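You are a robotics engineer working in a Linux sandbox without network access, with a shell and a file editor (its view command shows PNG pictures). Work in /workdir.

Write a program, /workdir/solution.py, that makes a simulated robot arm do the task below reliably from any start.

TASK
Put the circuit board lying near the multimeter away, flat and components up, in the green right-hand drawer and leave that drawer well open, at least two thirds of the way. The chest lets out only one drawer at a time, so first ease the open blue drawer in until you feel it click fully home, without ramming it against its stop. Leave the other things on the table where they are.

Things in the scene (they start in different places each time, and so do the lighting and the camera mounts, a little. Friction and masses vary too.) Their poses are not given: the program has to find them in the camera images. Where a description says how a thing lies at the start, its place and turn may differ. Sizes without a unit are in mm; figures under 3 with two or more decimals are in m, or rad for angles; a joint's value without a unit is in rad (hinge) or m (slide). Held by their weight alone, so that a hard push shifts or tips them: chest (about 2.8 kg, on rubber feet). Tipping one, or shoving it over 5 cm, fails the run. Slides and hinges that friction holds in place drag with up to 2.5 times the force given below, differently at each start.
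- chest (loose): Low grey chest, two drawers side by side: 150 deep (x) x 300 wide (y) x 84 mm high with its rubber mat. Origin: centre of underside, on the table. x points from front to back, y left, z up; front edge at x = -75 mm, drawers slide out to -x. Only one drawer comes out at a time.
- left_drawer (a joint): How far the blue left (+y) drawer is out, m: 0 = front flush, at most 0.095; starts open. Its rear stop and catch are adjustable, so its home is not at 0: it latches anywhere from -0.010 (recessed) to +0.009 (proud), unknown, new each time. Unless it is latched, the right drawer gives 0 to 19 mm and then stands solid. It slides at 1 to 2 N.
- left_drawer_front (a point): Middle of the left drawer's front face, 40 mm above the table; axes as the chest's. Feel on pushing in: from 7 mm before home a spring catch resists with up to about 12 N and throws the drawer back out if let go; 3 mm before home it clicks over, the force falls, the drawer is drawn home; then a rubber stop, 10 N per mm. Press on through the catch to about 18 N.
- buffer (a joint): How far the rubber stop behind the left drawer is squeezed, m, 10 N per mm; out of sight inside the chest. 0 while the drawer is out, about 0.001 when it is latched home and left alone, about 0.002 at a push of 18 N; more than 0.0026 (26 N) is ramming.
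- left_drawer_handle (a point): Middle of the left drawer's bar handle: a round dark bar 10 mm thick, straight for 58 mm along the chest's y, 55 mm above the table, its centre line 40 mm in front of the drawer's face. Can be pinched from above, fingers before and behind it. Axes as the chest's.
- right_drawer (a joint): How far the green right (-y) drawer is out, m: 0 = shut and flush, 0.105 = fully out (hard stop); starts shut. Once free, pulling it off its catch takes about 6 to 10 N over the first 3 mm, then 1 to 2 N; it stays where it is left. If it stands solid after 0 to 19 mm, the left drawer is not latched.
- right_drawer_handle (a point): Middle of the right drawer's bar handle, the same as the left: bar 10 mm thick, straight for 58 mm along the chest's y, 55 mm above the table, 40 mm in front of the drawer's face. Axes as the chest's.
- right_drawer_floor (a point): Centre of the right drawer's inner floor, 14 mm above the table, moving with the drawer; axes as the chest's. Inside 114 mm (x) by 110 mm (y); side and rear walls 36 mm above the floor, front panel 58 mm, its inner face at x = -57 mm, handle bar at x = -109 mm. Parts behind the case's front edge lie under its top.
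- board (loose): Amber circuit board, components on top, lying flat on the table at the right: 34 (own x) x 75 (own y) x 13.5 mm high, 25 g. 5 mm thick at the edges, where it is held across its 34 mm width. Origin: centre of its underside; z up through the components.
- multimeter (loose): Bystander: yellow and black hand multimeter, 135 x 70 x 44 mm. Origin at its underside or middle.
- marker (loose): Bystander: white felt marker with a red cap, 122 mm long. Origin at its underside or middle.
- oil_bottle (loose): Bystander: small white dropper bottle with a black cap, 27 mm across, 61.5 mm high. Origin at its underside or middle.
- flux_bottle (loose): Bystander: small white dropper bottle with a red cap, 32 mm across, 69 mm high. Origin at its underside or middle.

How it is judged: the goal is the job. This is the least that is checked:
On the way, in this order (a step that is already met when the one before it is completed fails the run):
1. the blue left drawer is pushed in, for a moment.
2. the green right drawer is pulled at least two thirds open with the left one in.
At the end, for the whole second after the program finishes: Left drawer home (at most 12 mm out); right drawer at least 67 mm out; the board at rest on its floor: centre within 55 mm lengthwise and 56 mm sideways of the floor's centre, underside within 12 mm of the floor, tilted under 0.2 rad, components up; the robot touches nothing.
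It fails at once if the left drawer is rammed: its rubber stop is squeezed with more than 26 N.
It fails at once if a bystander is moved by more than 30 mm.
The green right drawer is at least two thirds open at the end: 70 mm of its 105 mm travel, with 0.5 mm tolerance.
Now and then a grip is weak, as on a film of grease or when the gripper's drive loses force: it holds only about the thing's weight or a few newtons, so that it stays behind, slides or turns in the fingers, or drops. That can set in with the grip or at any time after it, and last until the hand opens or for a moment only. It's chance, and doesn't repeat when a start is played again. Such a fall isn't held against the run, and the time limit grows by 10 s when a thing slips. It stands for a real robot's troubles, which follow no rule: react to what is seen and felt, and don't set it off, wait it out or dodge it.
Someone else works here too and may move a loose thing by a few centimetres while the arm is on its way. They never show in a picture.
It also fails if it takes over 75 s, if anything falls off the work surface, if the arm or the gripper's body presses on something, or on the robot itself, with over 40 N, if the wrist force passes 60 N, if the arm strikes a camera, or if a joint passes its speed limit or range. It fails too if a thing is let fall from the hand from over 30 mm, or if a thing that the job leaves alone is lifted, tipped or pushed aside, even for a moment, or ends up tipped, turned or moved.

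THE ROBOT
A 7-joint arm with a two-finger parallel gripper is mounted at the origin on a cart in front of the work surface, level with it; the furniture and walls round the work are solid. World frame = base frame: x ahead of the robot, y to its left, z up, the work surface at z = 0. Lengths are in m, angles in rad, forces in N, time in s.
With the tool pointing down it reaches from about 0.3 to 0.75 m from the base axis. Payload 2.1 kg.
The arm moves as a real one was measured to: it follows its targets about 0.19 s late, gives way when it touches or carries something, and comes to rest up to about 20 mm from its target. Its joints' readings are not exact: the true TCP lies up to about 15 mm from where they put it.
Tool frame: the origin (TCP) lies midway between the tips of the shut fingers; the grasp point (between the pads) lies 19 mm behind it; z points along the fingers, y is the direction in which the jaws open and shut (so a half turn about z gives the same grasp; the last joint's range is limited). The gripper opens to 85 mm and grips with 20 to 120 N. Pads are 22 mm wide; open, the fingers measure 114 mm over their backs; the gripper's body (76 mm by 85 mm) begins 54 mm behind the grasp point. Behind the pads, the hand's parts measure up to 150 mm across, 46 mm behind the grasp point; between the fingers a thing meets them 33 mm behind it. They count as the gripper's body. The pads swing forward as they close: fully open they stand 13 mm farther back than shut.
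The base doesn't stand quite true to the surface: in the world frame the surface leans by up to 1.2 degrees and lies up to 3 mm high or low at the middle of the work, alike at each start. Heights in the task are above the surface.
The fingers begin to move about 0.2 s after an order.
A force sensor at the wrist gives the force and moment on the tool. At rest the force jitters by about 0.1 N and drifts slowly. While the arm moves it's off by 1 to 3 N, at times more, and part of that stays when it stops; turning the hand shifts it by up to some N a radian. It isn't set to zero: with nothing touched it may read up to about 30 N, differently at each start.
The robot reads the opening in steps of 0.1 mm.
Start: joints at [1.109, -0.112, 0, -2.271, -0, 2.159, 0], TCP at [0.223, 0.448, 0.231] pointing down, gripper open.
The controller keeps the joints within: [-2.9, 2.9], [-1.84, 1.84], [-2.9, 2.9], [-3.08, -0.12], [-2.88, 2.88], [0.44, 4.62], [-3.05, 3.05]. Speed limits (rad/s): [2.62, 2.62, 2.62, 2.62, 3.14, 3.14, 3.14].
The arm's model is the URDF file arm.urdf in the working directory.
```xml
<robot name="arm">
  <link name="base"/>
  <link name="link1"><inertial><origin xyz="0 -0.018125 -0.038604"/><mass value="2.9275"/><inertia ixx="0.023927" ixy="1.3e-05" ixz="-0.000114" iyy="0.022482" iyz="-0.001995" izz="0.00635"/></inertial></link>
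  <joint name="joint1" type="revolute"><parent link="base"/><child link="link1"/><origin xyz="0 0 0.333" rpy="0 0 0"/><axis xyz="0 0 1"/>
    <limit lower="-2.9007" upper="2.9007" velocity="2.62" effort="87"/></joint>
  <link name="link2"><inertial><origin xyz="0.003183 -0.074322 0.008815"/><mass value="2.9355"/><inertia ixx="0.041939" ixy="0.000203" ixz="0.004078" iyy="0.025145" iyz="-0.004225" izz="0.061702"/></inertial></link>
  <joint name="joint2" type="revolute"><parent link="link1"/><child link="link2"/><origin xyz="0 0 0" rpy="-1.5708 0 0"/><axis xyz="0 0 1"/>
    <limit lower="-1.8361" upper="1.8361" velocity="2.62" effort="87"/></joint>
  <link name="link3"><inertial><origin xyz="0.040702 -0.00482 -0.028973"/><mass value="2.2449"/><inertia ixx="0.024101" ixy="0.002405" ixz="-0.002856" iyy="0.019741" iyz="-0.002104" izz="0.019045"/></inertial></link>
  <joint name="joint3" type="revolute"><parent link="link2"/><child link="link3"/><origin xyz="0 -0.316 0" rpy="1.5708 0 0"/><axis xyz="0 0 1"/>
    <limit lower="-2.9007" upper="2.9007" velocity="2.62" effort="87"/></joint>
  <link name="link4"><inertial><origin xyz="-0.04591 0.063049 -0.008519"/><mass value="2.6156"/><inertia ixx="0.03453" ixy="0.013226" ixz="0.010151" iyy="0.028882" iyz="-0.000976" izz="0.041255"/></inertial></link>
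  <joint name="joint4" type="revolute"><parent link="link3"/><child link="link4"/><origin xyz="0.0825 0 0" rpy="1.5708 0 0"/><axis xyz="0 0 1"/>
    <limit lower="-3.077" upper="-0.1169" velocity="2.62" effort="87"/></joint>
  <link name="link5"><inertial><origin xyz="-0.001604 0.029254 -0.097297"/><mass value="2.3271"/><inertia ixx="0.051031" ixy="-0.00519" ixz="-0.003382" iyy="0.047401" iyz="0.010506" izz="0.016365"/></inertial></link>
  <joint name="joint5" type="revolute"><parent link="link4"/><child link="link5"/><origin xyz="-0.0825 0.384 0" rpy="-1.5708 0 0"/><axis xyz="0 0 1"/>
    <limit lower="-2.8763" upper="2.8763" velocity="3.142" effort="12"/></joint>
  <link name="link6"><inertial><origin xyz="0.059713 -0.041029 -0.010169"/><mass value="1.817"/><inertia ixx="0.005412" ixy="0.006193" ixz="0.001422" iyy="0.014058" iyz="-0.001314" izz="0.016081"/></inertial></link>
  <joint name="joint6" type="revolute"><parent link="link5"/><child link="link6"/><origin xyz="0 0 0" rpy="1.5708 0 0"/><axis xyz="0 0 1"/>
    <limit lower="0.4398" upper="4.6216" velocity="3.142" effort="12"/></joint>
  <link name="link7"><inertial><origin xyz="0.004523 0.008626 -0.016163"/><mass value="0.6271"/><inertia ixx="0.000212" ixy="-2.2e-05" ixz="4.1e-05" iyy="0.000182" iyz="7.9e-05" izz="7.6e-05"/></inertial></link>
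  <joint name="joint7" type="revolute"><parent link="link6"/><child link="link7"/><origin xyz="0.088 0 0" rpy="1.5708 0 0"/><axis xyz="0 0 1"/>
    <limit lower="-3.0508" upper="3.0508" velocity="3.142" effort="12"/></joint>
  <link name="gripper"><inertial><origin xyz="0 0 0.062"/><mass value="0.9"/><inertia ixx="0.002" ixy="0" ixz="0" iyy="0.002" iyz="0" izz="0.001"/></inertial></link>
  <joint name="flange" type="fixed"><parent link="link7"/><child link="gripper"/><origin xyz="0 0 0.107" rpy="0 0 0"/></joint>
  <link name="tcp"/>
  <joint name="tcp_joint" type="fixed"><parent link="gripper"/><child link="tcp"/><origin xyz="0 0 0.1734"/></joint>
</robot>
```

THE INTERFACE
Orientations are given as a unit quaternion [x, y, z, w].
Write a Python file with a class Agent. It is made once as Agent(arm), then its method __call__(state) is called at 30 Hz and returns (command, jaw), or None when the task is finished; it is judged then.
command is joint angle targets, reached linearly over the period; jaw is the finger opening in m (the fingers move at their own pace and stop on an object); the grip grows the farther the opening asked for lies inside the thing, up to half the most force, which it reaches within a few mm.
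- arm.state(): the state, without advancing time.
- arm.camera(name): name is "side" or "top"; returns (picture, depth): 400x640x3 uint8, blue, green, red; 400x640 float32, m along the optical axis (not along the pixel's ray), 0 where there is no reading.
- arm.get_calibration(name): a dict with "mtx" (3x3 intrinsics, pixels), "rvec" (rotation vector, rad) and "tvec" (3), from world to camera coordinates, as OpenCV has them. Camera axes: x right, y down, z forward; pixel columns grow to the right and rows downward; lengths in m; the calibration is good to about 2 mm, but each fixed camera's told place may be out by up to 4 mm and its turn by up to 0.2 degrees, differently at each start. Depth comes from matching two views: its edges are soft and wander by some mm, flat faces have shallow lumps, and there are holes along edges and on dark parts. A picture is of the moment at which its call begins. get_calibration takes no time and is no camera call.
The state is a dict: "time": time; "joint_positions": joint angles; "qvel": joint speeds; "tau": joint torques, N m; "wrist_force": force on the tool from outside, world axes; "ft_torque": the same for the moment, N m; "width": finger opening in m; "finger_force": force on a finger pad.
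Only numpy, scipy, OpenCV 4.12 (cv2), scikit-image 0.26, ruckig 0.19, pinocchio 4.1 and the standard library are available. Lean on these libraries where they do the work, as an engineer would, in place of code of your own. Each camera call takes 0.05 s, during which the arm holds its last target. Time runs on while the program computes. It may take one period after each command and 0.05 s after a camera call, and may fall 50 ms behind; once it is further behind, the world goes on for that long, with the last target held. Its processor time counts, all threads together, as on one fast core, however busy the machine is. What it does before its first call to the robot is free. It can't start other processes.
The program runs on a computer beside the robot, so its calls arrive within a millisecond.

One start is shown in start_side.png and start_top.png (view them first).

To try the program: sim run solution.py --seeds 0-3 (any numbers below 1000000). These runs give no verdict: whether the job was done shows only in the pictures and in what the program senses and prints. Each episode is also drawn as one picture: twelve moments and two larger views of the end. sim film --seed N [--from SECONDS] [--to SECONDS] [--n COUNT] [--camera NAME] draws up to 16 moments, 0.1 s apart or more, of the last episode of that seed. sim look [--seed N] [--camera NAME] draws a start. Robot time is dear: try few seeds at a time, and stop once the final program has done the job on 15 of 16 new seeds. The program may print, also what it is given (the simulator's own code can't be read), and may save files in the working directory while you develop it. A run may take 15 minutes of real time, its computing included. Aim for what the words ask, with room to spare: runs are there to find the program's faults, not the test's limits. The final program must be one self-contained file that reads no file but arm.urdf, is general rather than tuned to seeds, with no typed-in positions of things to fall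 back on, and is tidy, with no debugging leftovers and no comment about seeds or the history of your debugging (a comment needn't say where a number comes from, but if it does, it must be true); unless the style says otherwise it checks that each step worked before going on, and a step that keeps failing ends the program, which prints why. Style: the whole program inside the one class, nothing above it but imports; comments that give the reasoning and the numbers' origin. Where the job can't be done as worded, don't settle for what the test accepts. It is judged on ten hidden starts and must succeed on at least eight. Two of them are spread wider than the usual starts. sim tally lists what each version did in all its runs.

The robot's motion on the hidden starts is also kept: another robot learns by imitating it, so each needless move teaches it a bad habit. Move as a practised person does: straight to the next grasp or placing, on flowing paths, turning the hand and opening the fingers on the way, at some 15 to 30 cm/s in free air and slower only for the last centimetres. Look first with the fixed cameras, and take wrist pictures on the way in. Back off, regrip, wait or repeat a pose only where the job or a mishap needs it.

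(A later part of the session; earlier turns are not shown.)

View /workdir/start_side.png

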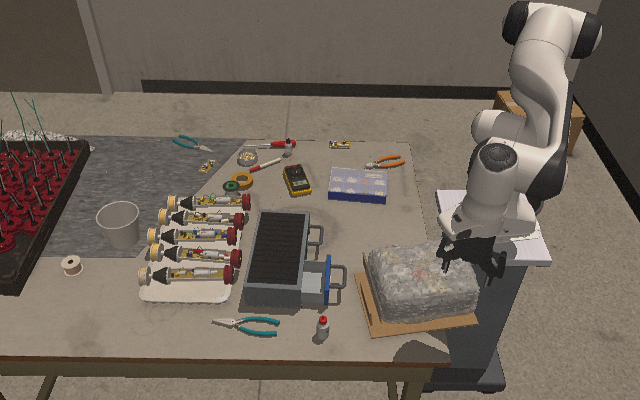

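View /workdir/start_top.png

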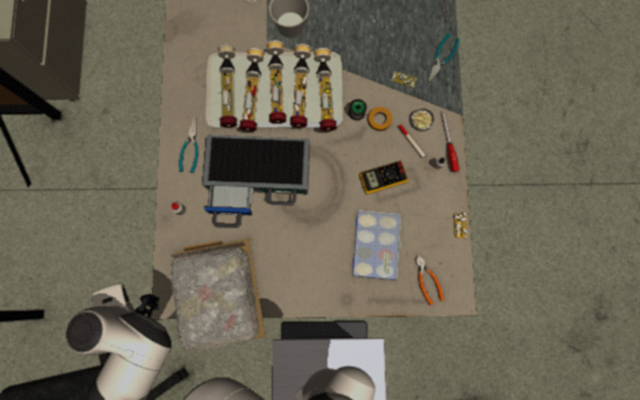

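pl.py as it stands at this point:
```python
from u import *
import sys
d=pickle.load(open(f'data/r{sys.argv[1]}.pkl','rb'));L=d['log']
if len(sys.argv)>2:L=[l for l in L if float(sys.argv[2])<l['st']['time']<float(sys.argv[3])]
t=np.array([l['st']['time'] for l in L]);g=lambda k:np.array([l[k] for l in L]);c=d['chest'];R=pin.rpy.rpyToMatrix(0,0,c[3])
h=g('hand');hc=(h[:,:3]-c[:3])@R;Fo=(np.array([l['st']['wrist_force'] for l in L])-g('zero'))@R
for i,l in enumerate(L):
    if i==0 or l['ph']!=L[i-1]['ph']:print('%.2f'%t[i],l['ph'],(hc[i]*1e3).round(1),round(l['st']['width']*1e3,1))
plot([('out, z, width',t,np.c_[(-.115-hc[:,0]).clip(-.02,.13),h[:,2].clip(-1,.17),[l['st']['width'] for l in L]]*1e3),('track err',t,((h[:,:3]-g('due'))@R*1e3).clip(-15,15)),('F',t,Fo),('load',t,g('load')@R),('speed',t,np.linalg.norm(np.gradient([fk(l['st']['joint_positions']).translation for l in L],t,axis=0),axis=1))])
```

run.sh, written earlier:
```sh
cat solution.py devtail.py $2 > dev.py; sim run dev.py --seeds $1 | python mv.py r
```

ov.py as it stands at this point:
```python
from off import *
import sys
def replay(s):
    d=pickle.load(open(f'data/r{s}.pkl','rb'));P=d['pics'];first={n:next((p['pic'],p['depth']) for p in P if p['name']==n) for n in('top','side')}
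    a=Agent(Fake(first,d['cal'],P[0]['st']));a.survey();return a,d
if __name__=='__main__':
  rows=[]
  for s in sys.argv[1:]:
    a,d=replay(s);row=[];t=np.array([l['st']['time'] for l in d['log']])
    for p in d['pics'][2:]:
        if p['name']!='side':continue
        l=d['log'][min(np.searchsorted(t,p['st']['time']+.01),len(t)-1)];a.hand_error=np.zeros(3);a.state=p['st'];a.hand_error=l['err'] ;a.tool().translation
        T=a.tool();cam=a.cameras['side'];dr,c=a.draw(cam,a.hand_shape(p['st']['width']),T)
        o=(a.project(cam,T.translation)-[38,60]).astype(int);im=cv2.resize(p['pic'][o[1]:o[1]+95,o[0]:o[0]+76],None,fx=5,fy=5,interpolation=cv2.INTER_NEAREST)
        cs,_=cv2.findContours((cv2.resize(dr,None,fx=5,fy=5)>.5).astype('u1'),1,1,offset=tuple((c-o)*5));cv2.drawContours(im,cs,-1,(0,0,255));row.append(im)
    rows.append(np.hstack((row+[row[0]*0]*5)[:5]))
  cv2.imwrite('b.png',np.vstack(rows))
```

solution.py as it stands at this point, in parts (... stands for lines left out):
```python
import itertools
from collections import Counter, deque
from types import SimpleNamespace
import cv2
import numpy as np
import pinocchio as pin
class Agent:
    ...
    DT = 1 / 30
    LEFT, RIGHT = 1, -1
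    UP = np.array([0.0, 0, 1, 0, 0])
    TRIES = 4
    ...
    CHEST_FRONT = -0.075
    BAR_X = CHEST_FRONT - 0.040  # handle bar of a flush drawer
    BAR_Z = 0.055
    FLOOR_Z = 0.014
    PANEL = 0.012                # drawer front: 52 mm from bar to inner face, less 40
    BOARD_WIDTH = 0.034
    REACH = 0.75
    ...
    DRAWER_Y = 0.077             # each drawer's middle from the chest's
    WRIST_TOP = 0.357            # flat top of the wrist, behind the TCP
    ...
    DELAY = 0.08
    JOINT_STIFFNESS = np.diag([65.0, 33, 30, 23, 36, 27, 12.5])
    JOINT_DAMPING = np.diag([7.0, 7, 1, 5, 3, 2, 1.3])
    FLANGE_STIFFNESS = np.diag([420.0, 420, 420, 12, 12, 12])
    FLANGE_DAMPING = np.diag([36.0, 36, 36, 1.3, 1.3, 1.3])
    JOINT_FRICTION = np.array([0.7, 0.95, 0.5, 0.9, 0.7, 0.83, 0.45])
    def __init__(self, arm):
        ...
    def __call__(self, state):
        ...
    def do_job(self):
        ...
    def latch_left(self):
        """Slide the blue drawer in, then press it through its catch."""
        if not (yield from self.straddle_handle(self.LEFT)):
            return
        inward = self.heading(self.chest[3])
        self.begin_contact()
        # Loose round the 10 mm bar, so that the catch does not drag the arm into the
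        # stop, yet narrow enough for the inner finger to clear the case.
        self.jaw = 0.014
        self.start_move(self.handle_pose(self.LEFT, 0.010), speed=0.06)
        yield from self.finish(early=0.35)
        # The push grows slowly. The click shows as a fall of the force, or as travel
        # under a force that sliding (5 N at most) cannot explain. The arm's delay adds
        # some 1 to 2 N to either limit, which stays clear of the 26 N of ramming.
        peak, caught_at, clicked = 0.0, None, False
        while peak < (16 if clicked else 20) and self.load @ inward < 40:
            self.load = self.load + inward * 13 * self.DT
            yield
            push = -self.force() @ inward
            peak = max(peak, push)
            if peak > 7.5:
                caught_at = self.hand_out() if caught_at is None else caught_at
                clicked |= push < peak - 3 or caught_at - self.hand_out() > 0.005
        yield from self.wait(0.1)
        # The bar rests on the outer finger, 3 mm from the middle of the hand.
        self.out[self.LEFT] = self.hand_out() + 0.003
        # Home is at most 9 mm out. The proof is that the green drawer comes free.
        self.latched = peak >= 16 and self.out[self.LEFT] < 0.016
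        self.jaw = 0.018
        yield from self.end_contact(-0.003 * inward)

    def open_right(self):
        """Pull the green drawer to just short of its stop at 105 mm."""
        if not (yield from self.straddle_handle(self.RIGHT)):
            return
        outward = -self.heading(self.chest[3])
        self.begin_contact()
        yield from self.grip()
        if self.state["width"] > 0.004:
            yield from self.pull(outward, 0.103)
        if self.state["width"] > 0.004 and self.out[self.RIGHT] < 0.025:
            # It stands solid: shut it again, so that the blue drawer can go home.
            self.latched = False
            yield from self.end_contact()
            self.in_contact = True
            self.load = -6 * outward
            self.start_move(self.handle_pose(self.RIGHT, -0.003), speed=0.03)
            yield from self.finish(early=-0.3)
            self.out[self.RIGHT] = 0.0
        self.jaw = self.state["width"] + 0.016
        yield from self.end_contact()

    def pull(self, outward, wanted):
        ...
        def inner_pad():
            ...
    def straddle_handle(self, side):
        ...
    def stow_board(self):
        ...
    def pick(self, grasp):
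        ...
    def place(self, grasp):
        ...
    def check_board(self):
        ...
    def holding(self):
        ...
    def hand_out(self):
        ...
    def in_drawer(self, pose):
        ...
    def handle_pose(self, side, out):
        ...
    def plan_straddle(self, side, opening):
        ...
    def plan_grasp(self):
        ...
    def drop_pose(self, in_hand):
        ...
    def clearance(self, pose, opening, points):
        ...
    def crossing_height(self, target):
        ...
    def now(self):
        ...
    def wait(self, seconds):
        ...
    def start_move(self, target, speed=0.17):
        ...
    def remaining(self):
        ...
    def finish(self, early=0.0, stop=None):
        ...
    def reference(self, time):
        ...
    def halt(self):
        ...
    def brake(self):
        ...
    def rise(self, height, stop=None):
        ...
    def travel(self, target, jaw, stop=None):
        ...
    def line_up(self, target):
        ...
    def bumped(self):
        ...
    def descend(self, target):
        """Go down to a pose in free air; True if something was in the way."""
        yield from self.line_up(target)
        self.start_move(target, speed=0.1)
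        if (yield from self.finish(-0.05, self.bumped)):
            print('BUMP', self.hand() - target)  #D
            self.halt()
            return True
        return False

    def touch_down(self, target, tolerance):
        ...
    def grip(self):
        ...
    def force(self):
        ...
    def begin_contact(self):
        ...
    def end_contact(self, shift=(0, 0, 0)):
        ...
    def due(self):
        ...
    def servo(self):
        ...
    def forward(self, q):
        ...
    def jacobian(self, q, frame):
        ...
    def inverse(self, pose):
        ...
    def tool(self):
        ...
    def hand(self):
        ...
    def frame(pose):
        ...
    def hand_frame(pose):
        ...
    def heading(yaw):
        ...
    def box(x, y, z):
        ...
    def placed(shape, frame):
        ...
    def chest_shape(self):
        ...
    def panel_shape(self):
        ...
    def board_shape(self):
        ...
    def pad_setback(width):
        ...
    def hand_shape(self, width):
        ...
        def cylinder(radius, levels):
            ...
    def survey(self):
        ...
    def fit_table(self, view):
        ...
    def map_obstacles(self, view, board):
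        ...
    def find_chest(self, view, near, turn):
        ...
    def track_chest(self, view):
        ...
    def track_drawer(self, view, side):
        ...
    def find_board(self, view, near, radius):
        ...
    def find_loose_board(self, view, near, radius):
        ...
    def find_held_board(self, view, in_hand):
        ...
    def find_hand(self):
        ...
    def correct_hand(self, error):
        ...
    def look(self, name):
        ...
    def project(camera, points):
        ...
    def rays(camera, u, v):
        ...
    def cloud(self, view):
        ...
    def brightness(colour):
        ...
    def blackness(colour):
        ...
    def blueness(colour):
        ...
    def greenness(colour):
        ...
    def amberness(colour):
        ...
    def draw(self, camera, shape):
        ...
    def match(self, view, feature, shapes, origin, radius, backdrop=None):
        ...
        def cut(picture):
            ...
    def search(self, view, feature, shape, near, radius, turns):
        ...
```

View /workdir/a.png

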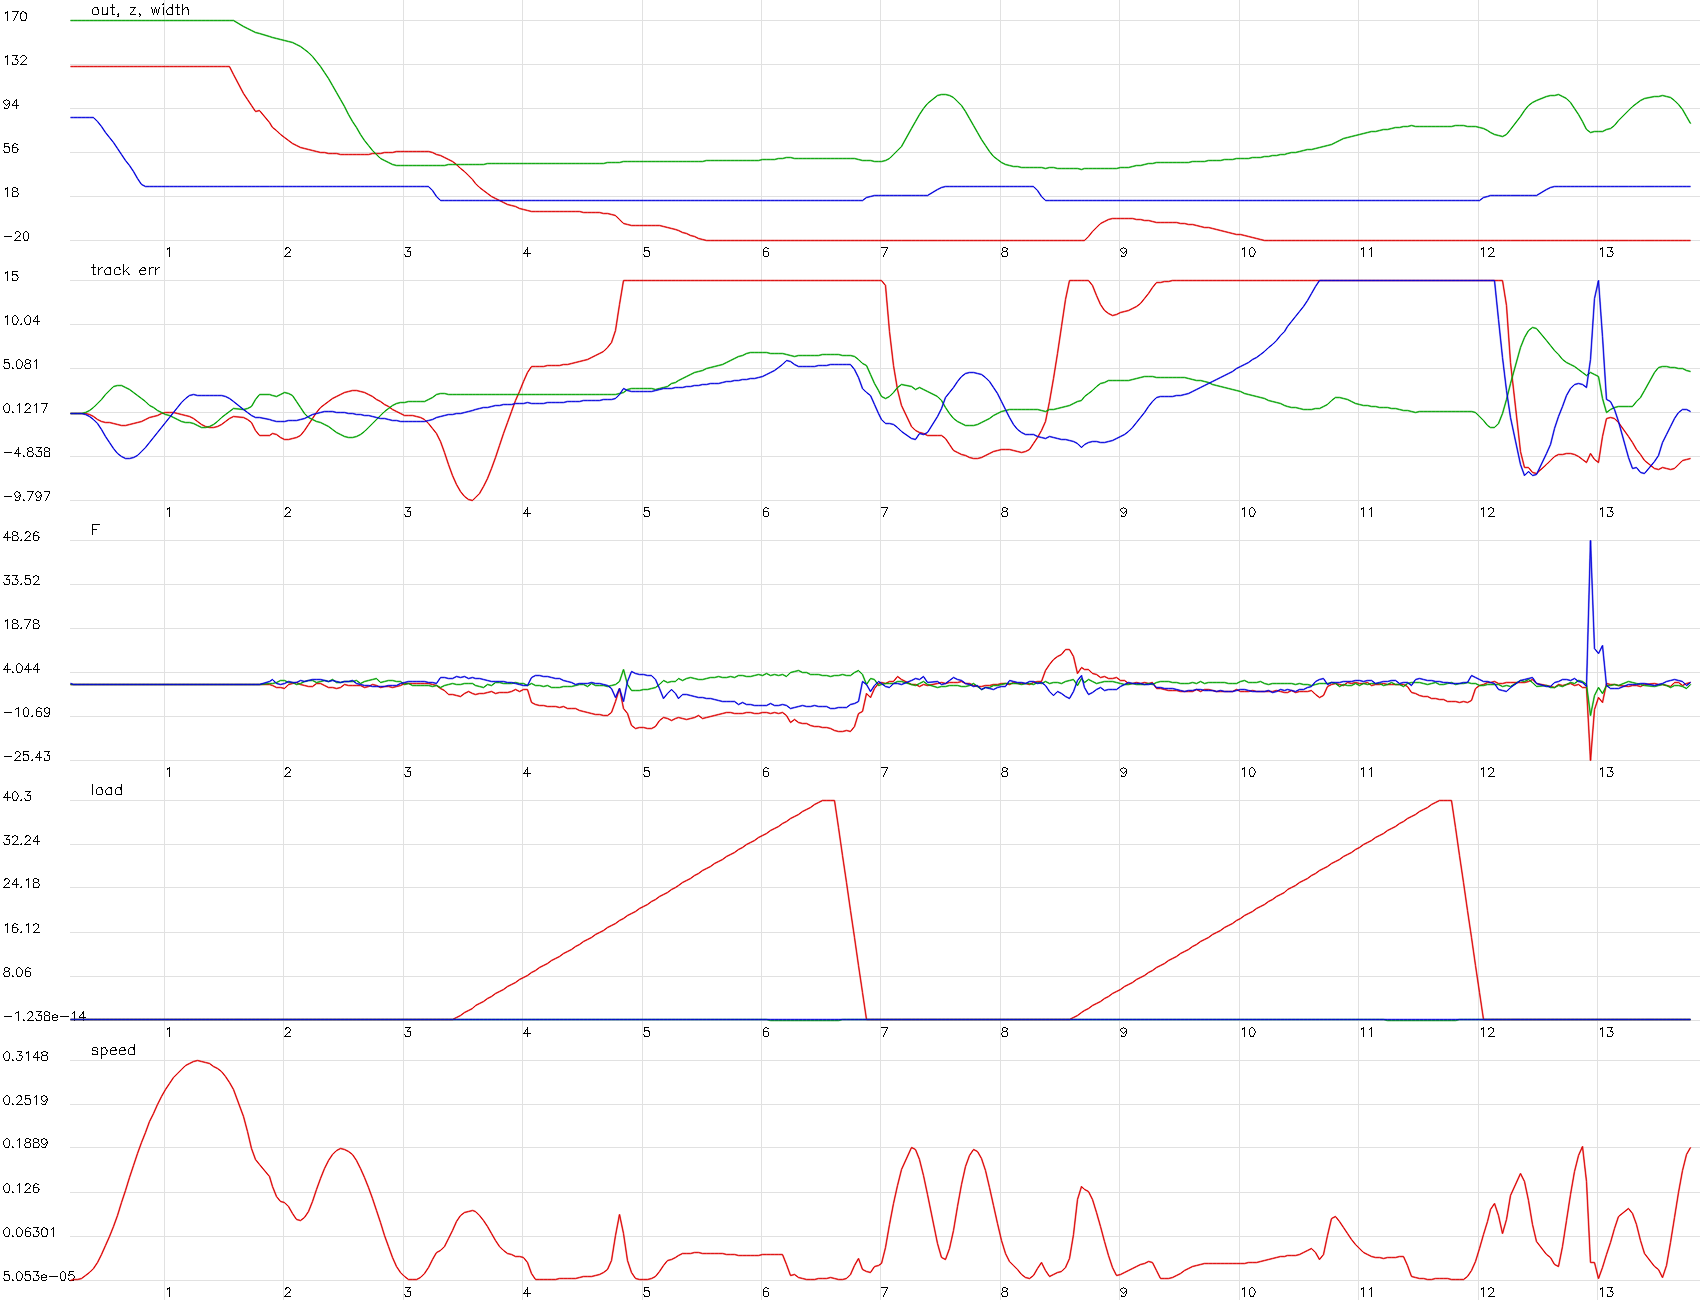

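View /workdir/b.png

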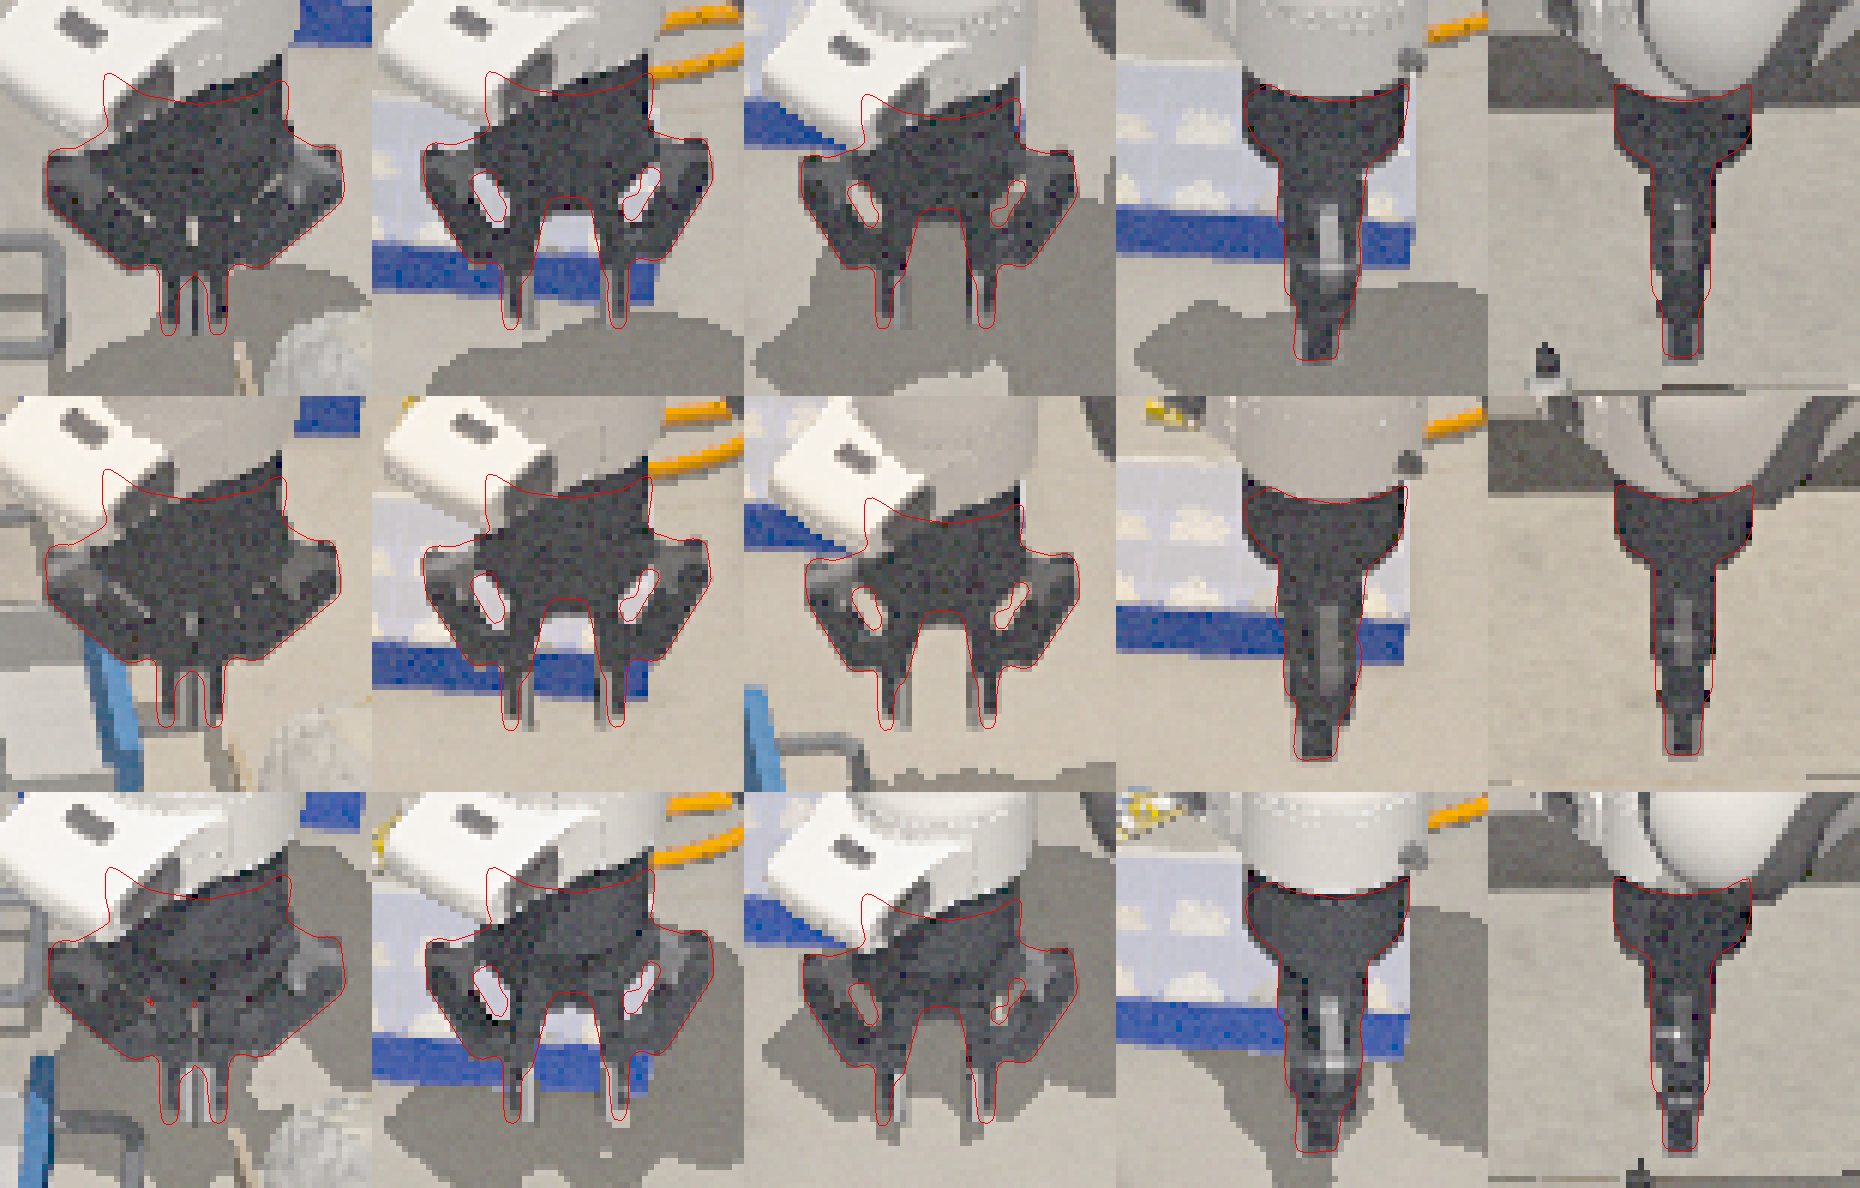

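```bash
cd /workdir; sed -i "s/a.draw(cam,a.hand_shape(p\['st'\]\['width'\]),T)/a.draw(cam,a.placed(a.hand_shape(p['st']['width']),T))/" ov.py
python - <<'E'
from ov import *
a,d=replay(2)
for p in d['pics'][2:]:
    if p['name']=='side':
        a.arm.ims['side']=(p['pic'],p['depth']);v=a.look('side');r=a.search(v,a.brightness,a.chest_shape(),a.chest,.06,np.linspace(-.4,.4,17));print(r[0]-a.chest,r[1])
for s,(t0,t1) in((2,(3.85,5.3)),(0,(4.8,6.3))):
  d=pickle.load(open(f'data/r{s}.pkl','rb'));c=d['chest'];R=pin.rpy.rpyToMatrix(0,0,c[3])
  print([(round(float(-115-((l['hand'][:3]-c[:3])@R)[0]*1e3),1),round(float(-((l['st']['wrist_force']-l['zero'])@R)[0]),1)) for l in d['log'] if t0<l['st']['time']<t1])
s=open('solution.py').read()
i=s.index("        # The push grows slowly.");j=s.index("    def open_right")
s=s[:i]+'''        pressed = yield from self.press_through_catch(inward)
        # The bar rests on the outer finger, 3 mm from the middle of the hand.
        self.out[self.LEFT] = max(self.hand_out() + 0.003, -0.011)
        # Home is at most 9 mm out. The proof is that the green drawer comes free.
        self.latched = pressed and self.out[self.LEFT] < 0.016
        self.jaw = 0.018
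        yield from self.end_contact(-0.004 * inward)

    def press_through_catch(self, inward):
        """Push slowly harder until the drawer is home; False if nothing resists.

        The hand stalls on the catch, and at the click it darts on (at about 90 mm/s,
        measured). That ends the push, because the chest itself can slide at 13 N.
        Failing a click, it ends at 18 N, clear of the 26 N of ramming, or after
        twice the catch's 7 mm, when it can only be the chest that is moving.
        """
        # Bearing down on the bar keeps the chest's weight on its feet.
        direction = inward - [0, 0, 0.45]
        out, stalled_at = self.hand_out(), None
        while self.load @ inward < 34:
            self.load = self.load + direction * 12 * self.DT
            yield
            speed, out = (out - self.hand_out()) / self.DT, self.hand_out()
            push = -self.force() @ inward
            if stalled_at is None and out < 0.022 and speed < 0.015 and push > 3.5:
                stalled_at = out
            beyond = 0 if stalled_at is None else stalled_at - out
            clicked = beyond > 0.004 and speed > 0.045
            if clicked or push > 18 or beyond > 0.014 or out < -0.022:
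                print('click', clicked, stalled_at, out, push, self.load)  #D
                yield from self.wait(0.2)  # until the rubber stop has taken up the push
                print('home', self.hand_out(), self.force(), self.hand()[2])  #D
                return -self.force() @ inward > 5
        return False

'''+s[j:]
s=s.replace("self.start_move(target, speed=0.1)","self.start_move(target, speed=0.085)")
open('solution.py','w').write(s)
E
sh run.sh 2; python pl.py 2; python ov.py 2 >/dev/null
```

View /workdir/a.png

View /workdir/b.png

```text
chest [ 0.635  0.134  0.    -0.09 ] [ 0.003  0.007  0.    -0.01 ] 0.90772822826437 0.9235529970887277
drawer 1 None 0.0564 0.0758 0.92
board [ 0.461 -0.298  0.     3.705] 0.9142178875629235
[0.001 0.    0.    0.   ] 0.9264032403150075
[ 0.034 -0.006  0.    -0.1  ] 0.508040214117667
[ 0.006  0.016  0.    -0.4  ] 0.4924660035889822
[ 0.007  0.015  0.    -0.4  ] 0.4998249787679816
[(11.0, 2.7), (9.8, 2.6), (8.6, 1.9), (7.5, 2.5), (6.4, 1.8), (5.4, 1.9), (4.8, 6.2), (4.8, 6.7), (4.7, 7.2), (4.7, 7.0), (4.7, 7.4), (4.7, 7.6), (4.6, 7.7), (4.6, 7.8), (4.5, 7.7), (4.5, 8.1), (4.4, 8.2), (4.3, 8.3), (4.2, 8.8), (4.1, 9.3), (3.9, 9.5), (3.7, 9.7), (3.6, 10.1), (3.3, 10.3), (3.0, 10.5), (2.6, 10.4), (2.0, 9.5), (0.7, 6.0), (-2.3, 1.6), (-5.5, 8.1), (-6.7, 10.0), (-7.3, 13.7), (-7.4, 14.7), (-7.4, 14.4), (-7.4, 14.5), (-7.4, 15.0), (-7.5, 15.0), (-7.5, 14.3), (-7.8, 12.4), (-8.2, 11.1), (-9.1, 11.6), (-10.0, 12.2), (-11.0, 11.5)]
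[(1.1, 3.2), (0.4, 3.1), (-0.2, 3.0), (-0.7, 5.4), (-0.7, 5.9), (-0.8, 6.3), (-0.8, 6.7), (-0.8, 6.7), (-0.9, 6.8), (-0.9, 7.5), (-0.9, 7.5), (-1.0, 7.4), (-1.0, 7.5), (-1.0, 7.7), (-1.1, 8.1), (-1.1, 8.3), (-1.2, 8.8), (-1.3, 9.1), (-1.3, 9.2), (-1.4, 9.6), (-1.5, 9.5), (-1.6, 10.0), (-1.8, 10.1), (-1.9, 10.9), (-2.0, 10.9), (-2.1, 10.7), (-2.3, 10.5), (-2.6, 9.6), (-3.1, 9.4), (-3.7, 9.6), (-4.4, 9.8), (-5.0, 10.8), (-5.4, 10.8), (-6.0, 9.3), (-6.7, 8.2), (-8.3, 4.5), (-12.5, 9.5), (-13.8, 10.9), (-14.0, 9.9), (-14.3, 13.2), (-14.4, 13.7), (-14.4, 13.9), (-14.4, 14.0), (-14.4, 14.2), (-14.4, 14.3)]
seed 2: ran (18.66 s, 0.17 s of it while the program computed)
  peaks (forces smoothed over 0.04 s; joint_speed as a share of its limit): {'wrist_N': 20.79, 'joint_speed': 0.37}; upsets: ['board was moved 19 mm at 10.6 s']
  printed:
    chest [ 0.6349  0.1339  0.     -0.09  ] [ 0.0034  0.0072  0.     -0.01  ] 0.90772822826437 0.9235529970887277
    drawer 1 None 0.0564 0.0758 0.92
    board [ 0.4614 -0.2977  0.      3.7052] 0.9142178875629235
    straddle [np.float64(0.012), np.float64(0.018), np.float64(0.019)]
    hand 1.8 [-4.7837  4.2377 -4.5987] 115 0.85
    track [0.5339 0.3452 0.     0.    ] 0.9264745456687274
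    drawer 1 0.056381649868892256 0.0564 0.0754 0.92
    straddle [np.float64(0.012), np.float64(0.018), np.float64(0.019)]
    click True 0.005045484304822184 -0.002418437812472307 1.8631044053678318 [17.5206 -1.6695 -7.92  ]
    home -0.005198120245694077 [-17.0791  -0.0506  11.9353] 0.046614183352967804
    straddle [np.float64(0.097)]
    hand 6.37 [-2.7709  5.2568 -6.8355] 94 0.69
    track [0.7701 0.5885 0.     0.    ] 0.8149298919556642
    straddle [np.float64(0.097)]
    grasp (0.012999999999999998, array([ 0.4614, -0.2977,  0.    ,  0.5636,  0.    ]), 0.06)
    hand 11.2 [ 3.4039 11.9292 -3.7639] 103 0.81
    drawer -1 0.10176092961053188 0.1035 -0.0779 0.93
    relook [ 0.4614 -0.2977  0.      3.7052] [ 0.0178 -0.0112  0.      0.    ] 0.8391657159224413
    grasp (0.005299999999999998, array([ 0.4674, -0.3164,  0.    ,  0.5636,  0.    ]), 0.053)
    touch 12.45 [ 1.2592 -0.3139  3.2855  0.3197  0.236 ] [-5.7301  1.2258 13.0166]
    grip [ 0.0046 -0.0025  0.0034  0.0006 -0.0067] 0.031578 58.61459909705445
    hand 15.1 [-1.7411 -1.0614 -5.8065] 97 0.81
    track [0.55   0.2956 0.     0.    ] 0.9228329369363744
    held [14.  0.  0.] [13.1389  7.4683  0.    ] 0.7935211245988246
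    touch 16.25 [ 2.221   0.5804 -0.3733  1.8269 -0.202 ] [-1.0978 -0.8352  3.7233]
    drawer -1 0.103519184277599 0.1035 -0.0781 0.92
    level 0.01383809854437335
    check [0.5109 0.0748 0.014  3.0616] 0.833835121385965
    Done: the board lies in the open green drawer.
seed 2 drawn, picture: /workdir/pics/film_26_2.png
1 run

0.22 latch_left/straddle_handle/travel/finish [-438.9  278.1  221.6] 85.4
1.58 latch_left/straddle_handle/find_hand/wait [-238.2  127.5  169.3] 26.0
1.80 latch_left/straddle_handle/descend/line_up/finish [-207.   103.9  158. ] 26.0
1.88 latch_left/straddle_handle/descend/finish [-196.4   96.   155.3] 26.0
3.22 latch_left/finish [-172.    78.4   44.6] 26.0
3.65 latch_left/press_through_catch [-159.7   79.2   45.2] 14.0
5.12 latch_left/press_through_catch/wait [-112.6   79.1   46.7] 14.0
5.32 latch_left/end_contact [-109.8   79.2   46.6] 14.0
5.58 open_right/straddle_handle/travel/rise/finish [-110.    79.1   46.7] 17.9
5.85 open_right/straddle_handle/travel/finish [-112.5   79.6   58.3] 18.0
6.15 open_right/straddle_handle/find_hand/wait [-115.2   65.2   96.6] 26.0
6.37 open_right/straddle_handle/descend/line_up/finish [-113.1   14.2  100.1] 26.0
6.45 open_right/straddle_handle/descend/finish [-113.2  -12.4   99.7] 26.0
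7.15 open_right/grip/wait [-116.4  -78.6   46.1] 26.0
7.58 open_right/pull [-114.7  -78.1   43.9] 7.4
8.85 open_right/end_contact [-216.5  -75.5   43.3] 7.4
9.12 stow_board/travel/rise/finish [-218.   -75.4   43.2] 15.7
9.38 stow_board/travel/finish [-215.8  -74.1   55.2] 23.4
10.98 stow_board/find_hand/wait [-147.4 -376.7   97.3] 60.0
11.20 stow_board/pick/touch_down/line_up/finish [-133.6 -409.6   97.1] 60.0
11.28 stow_board/pick/touch_down/finish [-131.1 -420.6   97.3] 60.0
12.45 stow_board/pick/grip/wait [-122.7 -464.3   -0.3] 53.0
12.88 stow_board/place/travel/rise/finish [-119.3 -466.2    3.4] 31.6
13.25 stow_board/place/travel/finish [-120.  -463.6   31.5] 31.6
14.88 stow_board/place/find_hand/wait [-132.6 -150.6   93.6] 31.6
15.10 stow_board/place/touch_down/line_up/finish [-140.  -124.    93.1] 31.6
15.18 stow_board/place/touch_down/finish [-140.  -112.7   94. ] 31.6
16.25 stow_board/place/wait [-131.7  -76.2   13.6] 31.6
16.55 stow_board/rise/finish [-129.1  -75.6   14.2] 44.7
16.92 stow_board/finish [-129.5  -74.1   43. ] 45.9
```

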